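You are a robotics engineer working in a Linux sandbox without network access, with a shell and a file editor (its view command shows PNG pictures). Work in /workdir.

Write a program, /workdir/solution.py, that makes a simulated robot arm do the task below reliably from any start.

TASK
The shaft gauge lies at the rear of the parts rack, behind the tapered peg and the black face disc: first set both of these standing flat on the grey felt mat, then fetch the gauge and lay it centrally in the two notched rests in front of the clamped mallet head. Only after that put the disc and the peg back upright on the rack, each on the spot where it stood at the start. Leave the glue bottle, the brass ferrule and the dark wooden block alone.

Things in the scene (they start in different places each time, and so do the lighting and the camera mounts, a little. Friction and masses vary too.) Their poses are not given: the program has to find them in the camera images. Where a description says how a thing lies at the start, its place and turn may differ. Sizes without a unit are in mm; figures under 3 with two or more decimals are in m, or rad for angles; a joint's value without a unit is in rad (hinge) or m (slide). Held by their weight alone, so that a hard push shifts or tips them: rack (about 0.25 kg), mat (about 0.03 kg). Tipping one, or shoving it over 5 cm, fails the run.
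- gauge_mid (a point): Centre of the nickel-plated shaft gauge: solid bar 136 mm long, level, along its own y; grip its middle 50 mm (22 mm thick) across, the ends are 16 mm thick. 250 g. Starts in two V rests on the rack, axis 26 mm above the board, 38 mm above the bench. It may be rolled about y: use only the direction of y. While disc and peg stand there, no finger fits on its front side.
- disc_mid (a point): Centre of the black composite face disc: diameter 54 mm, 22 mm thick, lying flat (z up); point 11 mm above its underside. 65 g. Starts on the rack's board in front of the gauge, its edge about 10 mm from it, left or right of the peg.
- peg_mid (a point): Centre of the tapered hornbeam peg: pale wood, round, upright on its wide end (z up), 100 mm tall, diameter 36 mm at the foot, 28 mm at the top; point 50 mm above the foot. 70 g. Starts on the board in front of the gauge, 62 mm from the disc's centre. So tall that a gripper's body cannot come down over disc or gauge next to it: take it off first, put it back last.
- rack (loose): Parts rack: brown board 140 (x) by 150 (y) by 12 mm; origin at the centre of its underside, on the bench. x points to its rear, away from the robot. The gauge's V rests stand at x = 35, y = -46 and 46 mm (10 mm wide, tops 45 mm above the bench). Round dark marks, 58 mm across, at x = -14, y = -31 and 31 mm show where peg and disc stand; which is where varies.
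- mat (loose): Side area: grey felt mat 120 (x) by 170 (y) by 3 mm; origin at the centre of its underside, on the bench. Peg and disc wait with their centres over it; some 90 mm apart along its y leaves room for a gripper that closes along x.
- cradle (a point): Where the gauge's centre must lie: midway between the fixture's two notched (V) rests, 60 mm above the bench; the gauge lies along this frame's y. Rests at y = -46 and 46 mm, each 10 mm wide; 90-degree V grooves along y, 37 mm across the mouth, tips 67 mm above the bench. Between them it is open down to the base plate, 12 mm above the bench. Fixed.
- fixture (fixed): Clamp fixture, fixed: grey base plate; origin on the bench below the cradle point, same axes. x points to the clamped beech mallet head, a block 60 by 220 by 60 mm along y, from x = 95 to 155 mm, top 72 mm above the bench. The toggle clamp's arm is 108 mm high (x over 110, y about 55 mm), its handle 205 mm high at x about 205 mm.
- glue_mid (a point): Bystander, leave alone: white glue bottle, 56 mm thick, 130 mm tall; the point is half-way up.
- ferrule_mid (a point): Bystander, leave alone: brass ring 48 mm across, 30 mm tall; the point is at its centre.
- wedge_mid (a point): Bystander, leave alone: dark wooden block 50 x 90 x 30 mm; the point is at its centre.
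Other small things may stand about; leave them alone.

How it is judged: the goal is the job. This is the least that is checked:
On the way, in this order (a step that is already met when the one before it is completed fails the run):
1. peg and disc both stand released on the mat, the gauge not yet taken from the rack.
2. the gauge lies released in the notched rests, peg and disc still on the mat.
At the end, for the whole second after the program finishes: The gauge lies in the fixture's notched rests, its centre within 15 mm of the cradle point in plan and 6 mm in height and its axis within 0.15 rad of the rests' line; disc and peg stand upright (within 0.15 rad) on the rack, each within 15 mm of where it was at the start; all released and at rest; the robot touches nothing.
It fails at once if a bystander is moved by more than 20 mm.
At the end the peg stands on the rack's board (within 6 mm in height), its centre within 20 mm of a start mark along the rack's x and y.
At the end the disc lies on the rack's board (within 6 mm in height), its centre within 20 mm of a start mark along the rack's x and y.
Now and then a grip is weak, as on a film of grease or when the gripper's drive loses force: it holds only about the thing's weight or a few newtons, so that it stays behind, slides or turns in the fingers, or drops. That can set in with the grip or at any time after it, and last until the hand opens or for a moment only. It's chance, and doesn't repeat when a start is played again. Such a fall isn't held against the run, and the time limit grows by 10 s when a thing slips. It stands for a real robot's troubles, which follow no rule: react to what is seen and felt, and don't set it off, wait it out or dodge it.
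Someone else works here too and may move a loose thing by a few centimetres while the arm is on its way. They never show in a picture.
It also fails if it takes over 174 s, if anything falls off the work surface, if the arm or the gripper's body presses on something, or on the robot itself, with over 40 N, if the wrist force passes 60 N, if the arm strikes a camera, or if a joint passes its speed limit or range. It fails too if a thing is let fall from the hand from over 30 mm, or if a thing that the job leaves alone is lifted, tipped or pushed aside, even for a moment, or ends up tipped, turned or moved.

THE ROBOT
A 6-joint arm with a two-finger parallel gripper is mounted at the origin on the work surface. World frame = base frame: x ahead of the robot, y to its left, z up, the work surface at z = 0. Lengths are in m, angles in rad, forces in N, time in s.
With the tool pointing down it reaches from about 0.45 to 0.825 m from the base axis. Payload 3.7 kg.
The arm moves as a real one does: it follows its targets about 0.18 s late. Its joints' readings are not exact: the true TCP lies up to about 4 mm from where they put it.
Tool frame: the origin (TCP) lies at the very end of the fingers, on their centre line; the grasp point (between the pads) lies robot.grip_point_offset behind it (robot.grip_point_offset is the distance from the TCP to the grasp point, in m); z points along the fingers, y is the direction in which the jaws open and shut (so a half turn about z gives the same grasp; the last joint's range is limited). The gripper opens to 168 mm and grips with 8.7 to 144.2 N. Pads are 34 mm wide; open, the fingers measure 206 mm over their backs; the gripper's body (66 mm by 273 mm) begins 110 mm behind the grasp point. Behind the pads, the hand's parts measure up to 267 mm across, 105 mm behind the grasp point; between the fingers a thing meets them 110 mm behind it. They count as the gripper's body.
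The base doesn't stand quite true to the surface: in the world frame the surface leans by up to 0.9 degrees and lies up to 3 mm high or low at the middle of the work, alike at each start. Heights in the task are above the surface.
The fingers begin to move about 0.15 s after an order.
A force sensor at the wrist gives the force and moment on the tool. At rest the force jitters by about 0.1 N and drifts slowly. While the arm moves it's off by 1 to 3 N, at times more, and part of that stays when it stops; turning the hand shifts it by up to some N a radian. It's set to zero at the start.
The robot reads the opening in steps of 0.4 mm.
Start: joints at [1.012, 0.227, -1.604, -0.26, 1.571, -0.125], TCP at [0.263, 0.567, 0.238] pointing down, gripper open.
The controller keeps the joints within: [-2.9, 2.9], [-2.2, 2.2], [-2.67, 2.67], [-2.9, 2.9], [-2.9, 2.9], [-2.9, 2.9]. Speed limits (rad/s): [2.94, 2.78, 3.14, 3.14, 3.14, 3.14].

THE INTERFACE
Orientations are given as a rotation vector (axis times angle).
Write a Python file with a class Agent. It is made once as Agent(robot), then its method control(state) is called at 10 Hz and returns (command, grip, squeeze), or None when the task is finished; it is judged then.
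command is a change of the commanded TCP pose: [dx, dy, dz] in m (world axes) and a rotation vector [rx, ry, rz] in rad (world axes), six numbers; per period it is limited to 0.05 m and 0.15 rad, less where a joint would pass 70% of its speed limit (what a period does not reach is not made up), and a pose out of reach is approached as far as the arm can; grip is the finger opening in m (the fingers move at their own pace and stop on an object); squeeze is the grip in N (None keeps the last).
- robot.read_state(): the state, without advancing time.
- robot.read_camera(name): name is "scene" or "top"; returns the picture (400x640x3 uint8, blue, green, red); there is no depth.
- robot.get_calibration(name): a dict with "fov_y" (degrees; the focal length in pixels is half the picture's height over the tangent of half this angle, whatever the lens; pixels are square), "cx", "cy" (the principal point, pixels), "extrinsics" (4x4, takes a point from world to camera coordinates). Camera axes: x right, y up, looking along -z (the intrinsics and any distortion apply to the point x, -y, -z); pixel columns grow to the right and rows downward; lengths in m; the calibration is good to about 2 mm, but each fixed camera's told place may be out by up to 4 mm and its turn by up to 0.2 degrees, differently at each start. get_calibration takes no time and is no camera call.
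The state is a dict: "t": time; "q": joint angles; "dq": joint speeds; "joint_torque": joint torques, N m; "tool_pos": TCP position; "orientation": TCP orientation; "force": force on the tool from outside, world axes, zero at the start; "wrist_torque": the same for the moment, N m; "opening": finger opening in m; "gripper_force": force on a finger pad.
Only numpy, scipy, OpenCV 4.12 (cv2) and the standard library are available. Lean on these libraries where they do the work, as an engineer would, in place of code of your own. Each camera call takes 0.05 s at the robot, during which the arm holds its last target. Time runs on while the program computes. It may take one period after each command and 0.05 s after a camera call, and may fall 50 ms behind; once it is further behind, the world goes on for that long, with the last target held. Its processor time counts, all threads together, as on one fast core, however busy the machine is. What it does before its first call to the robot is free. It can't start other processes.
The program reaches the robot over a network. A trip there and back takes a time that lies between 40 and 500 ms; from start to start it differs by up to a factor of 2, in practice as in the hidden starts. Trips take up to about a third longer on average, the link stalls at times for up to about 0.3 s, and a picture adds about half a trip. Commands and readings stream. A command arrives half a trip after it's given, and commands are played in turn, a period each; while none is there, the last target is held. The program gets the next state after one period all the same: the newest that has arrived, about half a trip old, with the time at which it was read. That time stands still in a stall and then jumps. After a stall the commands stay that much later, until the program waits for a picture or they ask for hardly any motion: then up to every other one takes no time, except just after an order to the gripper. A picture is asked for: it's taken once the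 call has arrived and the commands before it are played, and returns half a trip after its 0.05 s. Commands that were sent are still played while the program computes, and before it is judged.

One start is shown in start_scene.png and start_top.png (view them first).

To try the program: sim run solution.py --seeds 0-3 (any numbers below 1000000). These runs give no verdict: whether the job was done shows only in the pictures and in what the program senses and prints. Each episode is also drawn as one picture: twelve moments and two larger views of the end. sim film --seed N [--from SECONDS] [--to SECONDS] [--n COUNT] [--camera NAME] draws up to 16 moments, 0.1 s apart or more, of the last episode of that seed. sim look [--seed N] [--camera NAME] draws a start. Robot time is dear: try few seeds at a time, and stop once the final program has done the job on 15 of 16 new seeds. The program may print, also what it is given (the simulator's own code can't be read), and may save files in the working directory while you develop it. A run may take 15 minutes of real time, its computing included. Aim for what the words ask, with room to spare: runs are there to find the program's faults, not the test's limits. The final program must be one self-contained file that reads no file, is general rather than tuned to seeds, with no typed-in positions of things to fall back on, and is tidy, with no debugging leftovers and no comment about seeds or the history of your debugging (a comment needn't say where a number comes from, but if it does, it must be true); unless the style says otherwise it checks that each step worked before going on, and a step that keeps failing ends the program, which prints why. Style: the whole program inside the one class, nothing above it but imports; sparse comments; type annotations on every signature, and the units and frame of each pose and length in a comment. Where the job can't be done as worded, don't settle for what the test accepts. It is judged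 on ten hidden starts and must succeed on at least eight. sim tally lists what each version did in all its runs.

View /workdir/start_scene.png

View /workdir/start_top.png

```bash
cd /workdir; ls -la; sim --help; sim run --help; sim look --help; sim film --help; nproc; python3 -V
```

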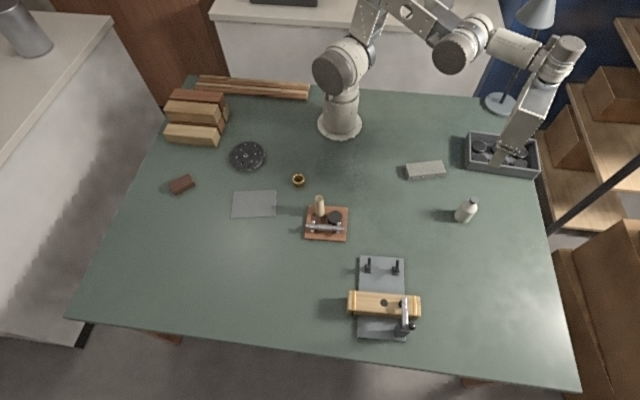

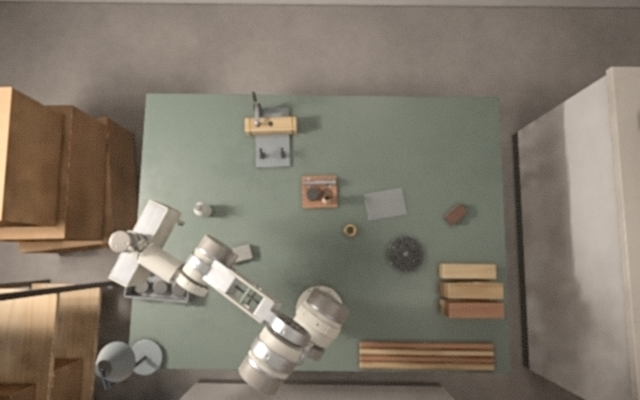

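```text
total 652
drwxr-xr-x  3 agent agent   4096 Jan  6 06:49 .
drwxr-xr-x 23 root  root    4096 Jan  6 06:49 ..
drwxr-xr-x  2 agent agent   4096 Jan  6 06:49 pics
-rw-r--r--  1 agent agent 328964 Jan  1  1970 start_scene.png
-rw-r--r--  1 agent agent 320888 Jan  1  1970 start_top.png
usage: sim [-h] {run,look,film,tally} ...

positional arguments:
  {run,look,film,tally}

options:
  -h, --help            show this help message and exit
usage: sim run [-h] [--seeds SEEDS] [--film] program

positional arguments:
  program

options:
  -h, --help     show this help message and exit
  --seeds SEEDS
  --film
usage: sim look [-h] [--seed SEED] [--camera CAMERA]

options:
  -h, --help       show this help message and exit
  --seed SEED
  --camera CAMERA
usage: sim film [-h] [--seed SEED] [--from START] [--to STOP] [--n N]
                [--camera CAMERA]

options:
  -h, --help       show this help message and exit
  --seed SEED
  --from START
  --to STOP
  --n N
  --camera CAMERA
4
Python 3.13.15
```

```bash
cd /workdir; mkdir -p data; cat > grab.py <<'E'
import numpy as np, cv2, pickle, time, os
class Agent:
    def __init__(s, robot):
        s.r=robot
        d={'state':robot.read_state(),'off':robot.grip_point_offset}
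        print([a for a in dir(robot) if not a.startswith('_')])
        for c in ('scene','top'):
            d['cal_'+c]=robot.get_calibration(c)
            d[c]=[robot.read_camera(c) for _ in range(3)]
        print({k:v for k,v in d.items() if k not in('scene','top')}, robot.read_state()['t'])
        n=len(os.listdir('data'))
        pickle.dump(d,open(f'data/s{time.time_ns()}.pkl','wb'))
    def control(s,st): return None
E
sim run grab.py --seeds 0-1; ls data pics; sim look --seed 2; sim tally
```

```text
seed 0: ran (2.67 s)
  peaks (forces smoothed over 0.04 s; joint_speed as a share of its limit): {'wrist_N': 0.03, 'joint_speed': 0.0}
  printed:
    ['IKError', 'get_calibration', 'grip_point_offset', 'read_camera', 'read_state']
    {'state': {'t': 0.0, 'q': array([ 1.0118887 ,  0.22662393, -1.60423276, -0.2595223 ,  1.5707954 ,
           -0.12510635]), 'dq': array([ 3.92194636e-04, -3.73690589e-04, -1.01606718e-03, -2.41568874e-04,
           -1.25585634e-03, -9.24691562e-05]), 'joint_torque': array([ 6.81417461e-01, -5.02392378e+01,  3.69667663e+01, -8.79819873e+00,
            2.66204545e-02,  1.12836161e-02]), 'tool_pos': array([0.26260887, 0.56698311, 0.23835023]), 'orientation': array([ 2.64725878e+00,  1.69120348e+00, -7.62783324e-04]), 'force': array([0., 0., 0.]), 'wrist_torque': array([-5.36676866e-05, -7.55121496e-04,  4.56780846e-04]), 'gripper_force': 0.0, 'opening': 0.167926}, 'off': 0.0115, 'cal_scene': {'fov_y': 61.6466109878187, 'cx': 323.2857004201075, 'cy': 198.96938678605548, 'extrinsics': array([[-0.16645442,  0.98604089,  0.00403578,  0.06002413],
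           [-0.86147177, -0.1474147 ,  0.48593754,  0.35420008],
           [ 0.47974922,  0.07740974,  0.87398422, -1.48051359],
           [ 0.        ,  0.        ,  0.        ,  1.        ]])}, 'cal_top': {'fov_y': 51.30022118641687, 'cx': 319.68543894386437, 'cy': 202.59549149876162, 'extrinsics': array([[-5.89459099e-03, -9.99981795e-01, -1.28961984e-03,
             9.91676828e-04],
           [ 9.86891324e-01, -6.02541217e-03,  1.61273706e-01,
            -4.61617161e-01],
           [-1.61278540e-01, -3.22072100e-04,  9.86908876e-01,
            -1.74058505e+00],
           [ 0.00000000e+00,  0.00000000e+00,  0.00000000e+00,
             1.00000000e+00]])}} 1.3083
seed 1: ran (2.48 s)
  peaks (forces smoothed over 0.04 s; joint_speed as a share of its limit): {'wrist_N': 0.03, 'joint_speed': 0.0}
  printed:
    ['IKError', 'get_calibration', 'grip_point_offset', 'read_camera', 'read_state']
    {'state': {'t': 0.0, 'q': array([ 1.01189163,  0.22662661, -1.60423684, -0.25952521,  1.57079623,
           -0.1250986 ]), 'dq': array([-0.00049663,  0.00025287, -0.0008265 ,  0.00023987,  0.00121747,
            0.00102902]), 'joint_torque': array([ 6.87501253e-01, -5.02760264e+01,  3.69806516e+01, -8.79403237e+00,
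            5.76221041e-02,  2.61872424e-02]), 'tool_pos': array([0.26260652, 0.56698325, 0.23834702]), 'orientation': array([ 2.64726209e+00,  1.69119661e+00, -7.68806818e-04]), 'force': array([0., 0., 0.]), 'wrist_torque': array([0.00875229, 0.00583452, 0.00329796]), 'gripper_force': 0.0, 'opening': 0.167926}, 'off': 0.0115, 'cal_scene': {'fov_y': 61.6466109878187, 'cx': 323.2857004201075, 'cy': 198.96938678605548, 'extrinsics': array([[-0.11577779,  0.9932603 ,  0.00542996,  0.02798754],
           [-0.86237237, -0.1032306 ,  0.49563831,  0.35744391],
           [ 0.49285839,  0.05270126,  0.86851205, -1.45355801],
           [ 0.        ,  0.        ,  0.        ,  1.        ]])}, 'cal_top': {'fov_y': 51.30022118641687, 'cx': 319.68543894386437, 'cy': 202.59549149876162, 'extrinsics': array([[-0.01996022, -0.9997815 , -0.00620758,  0.02187126],
           [ 0.98583462, -0.02071517,  0.16643615, -0.45908935],
           [-0.16652838, -0.00279755,  0.98603269, -1.76275503],
           [ 0.        ,  0.        ,  0.        ,  1.        ]])}} 1.1417
2 run
data:
s1799218210968201186.pkl
s1799218211015374557.pkl

pics:
picture: /workdir/pics/look_1.png
version 1, grab.py: 2 runs, on seeds 0-1; peak wrist force 0 N, highest fall 0 mm, largest shift of a thing to be left alone 0 mm
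The program as it stands hasn't run.
```

```bash
cd /workdir; sim run grab.py --seeds 2-11 | grep -E "^seed"; cat > common.py <<'E'
import numpy as np, cv2, pickle, glob
def load(): return [pickle.load(open(f,'rb')) for f in sorted(glob.glob('data/s*.pkl'))]
def proj(cal,P):
    P=np.asarray(P,float);E=cal['extrinsics'];c=P@E[:3,:3].T+E[:3,3];f=200/np.tan(np.radians(cal['fov_y']/2))
    return np.stack([cal['cx']+f*c[...,0]/-c[...,2],cal['cy']-f*c[...,1]/-c[...,2]],-1)
def ortho(cal,im,z=0,x0=.2,x1=1.15,y0=-.7,y1=.7,res=.002):
    X,Y=np.meshgrid(np.arange(x1,x0,-res),np.arange(y1,y0,-res),indexing='ij')
    uv=proj(cal,np.stack([X,Y,X*0+z],-1)).astype('f4')
    return cv2.remap(im,uv[...,0],uv[...,1],cv2.INTER_CUBIC)
E
python3 -c "
from common import *
D=load();print(len(D))
for c in ('top','scene'):
  ims=[ortho(d['cal_'+c],d[c][0],res=.0025) for d in D]
  cv2.imwrite(f'o_{c}.png',np.vstack([np.hstack(ims[i:i+3]) for i in range(0,12,3)]))
for d in D: print([np.linalg.inv(d['cal_'+c]['extrinsics'])[:3,3].round(3) for c in('top','scene')], np.std(d['top'][0].astype(float)-d['top'][1]),np.std(d['scene'][0].astype(float)-d['scene'][1]))
"
```

View /workdir/o_top.png

View /workdir/o_scene.png

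```text
seed 2: ran (2.14 s)
seed 3: ran (2.53 s)
seed 4: ran (2.27 s)
seed 5: ran (2.15 s)
seed 6: ran (2.14 s)
seed 7: ran (2.3 s)
seed 8: ran (2.39 s)
seed 9: ran (2.23 s)
seed 10: ran (2.27 s)
seed 11: ran (2.35 s)
12
[array([0.159, 0.007, 1.815]), array([1.028, 0.086, 1.085])] 2.7400275624317496 2.123094488597422
[array([ 0.175, -0.002,  1.792]), array([1.025, 0.108, 1.122])] 2.667009356154562 2.301380284213173
[array([0.169, 0.025, 1.818]), array([1.046, 0.112, 1.11 ])] 2.9990026460631456 2.359466815869713
[array([0.169, 0.02 , 1.806]), array([1.031, 0.094, 1.108])] 3.068524767250768 2.212549721108357
[array([ 0.16 , -0.005,  1.819]), array([1.042, 0.122, 1.109])] 2.8769174338511756 2.354079175906602
[array([0.182, 0.008, 1.819]), array([1.044, 0.096, 1.111])] 2.731000372836153 2.3545760178532835
[array([ 0.197, -0.007,  1.808]), array([1.027, 0.1  , 1.114])] 2.774654554704502 2.4039930009530224
[array([0.167, 0.006, 1.819]), array([1.035, 0.114, 1.095])] 2.842607893146838 2.2049590982689438
[array([0.191, 0.018, 1.809]), array([1.058, 0.106, 1.084])] 3.091827752921019 2.292635243965045
[array([ 1.570e-01, -1.000e-03,  1.798e+00]), array([1.021, 0.089, 1.084])] 2.74006597404039 2.2783656181498126
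[array([ 0.195, -0.   ,  1.825]), array([1.029, 0.111, 1.106])] 2.9379941807542034 2.313473820414206
[array([ 0.166, -0.   ,  1.825]), array([1.021, 0.124, 1.108])] 3.367911507602264 3.4837628101965175
```

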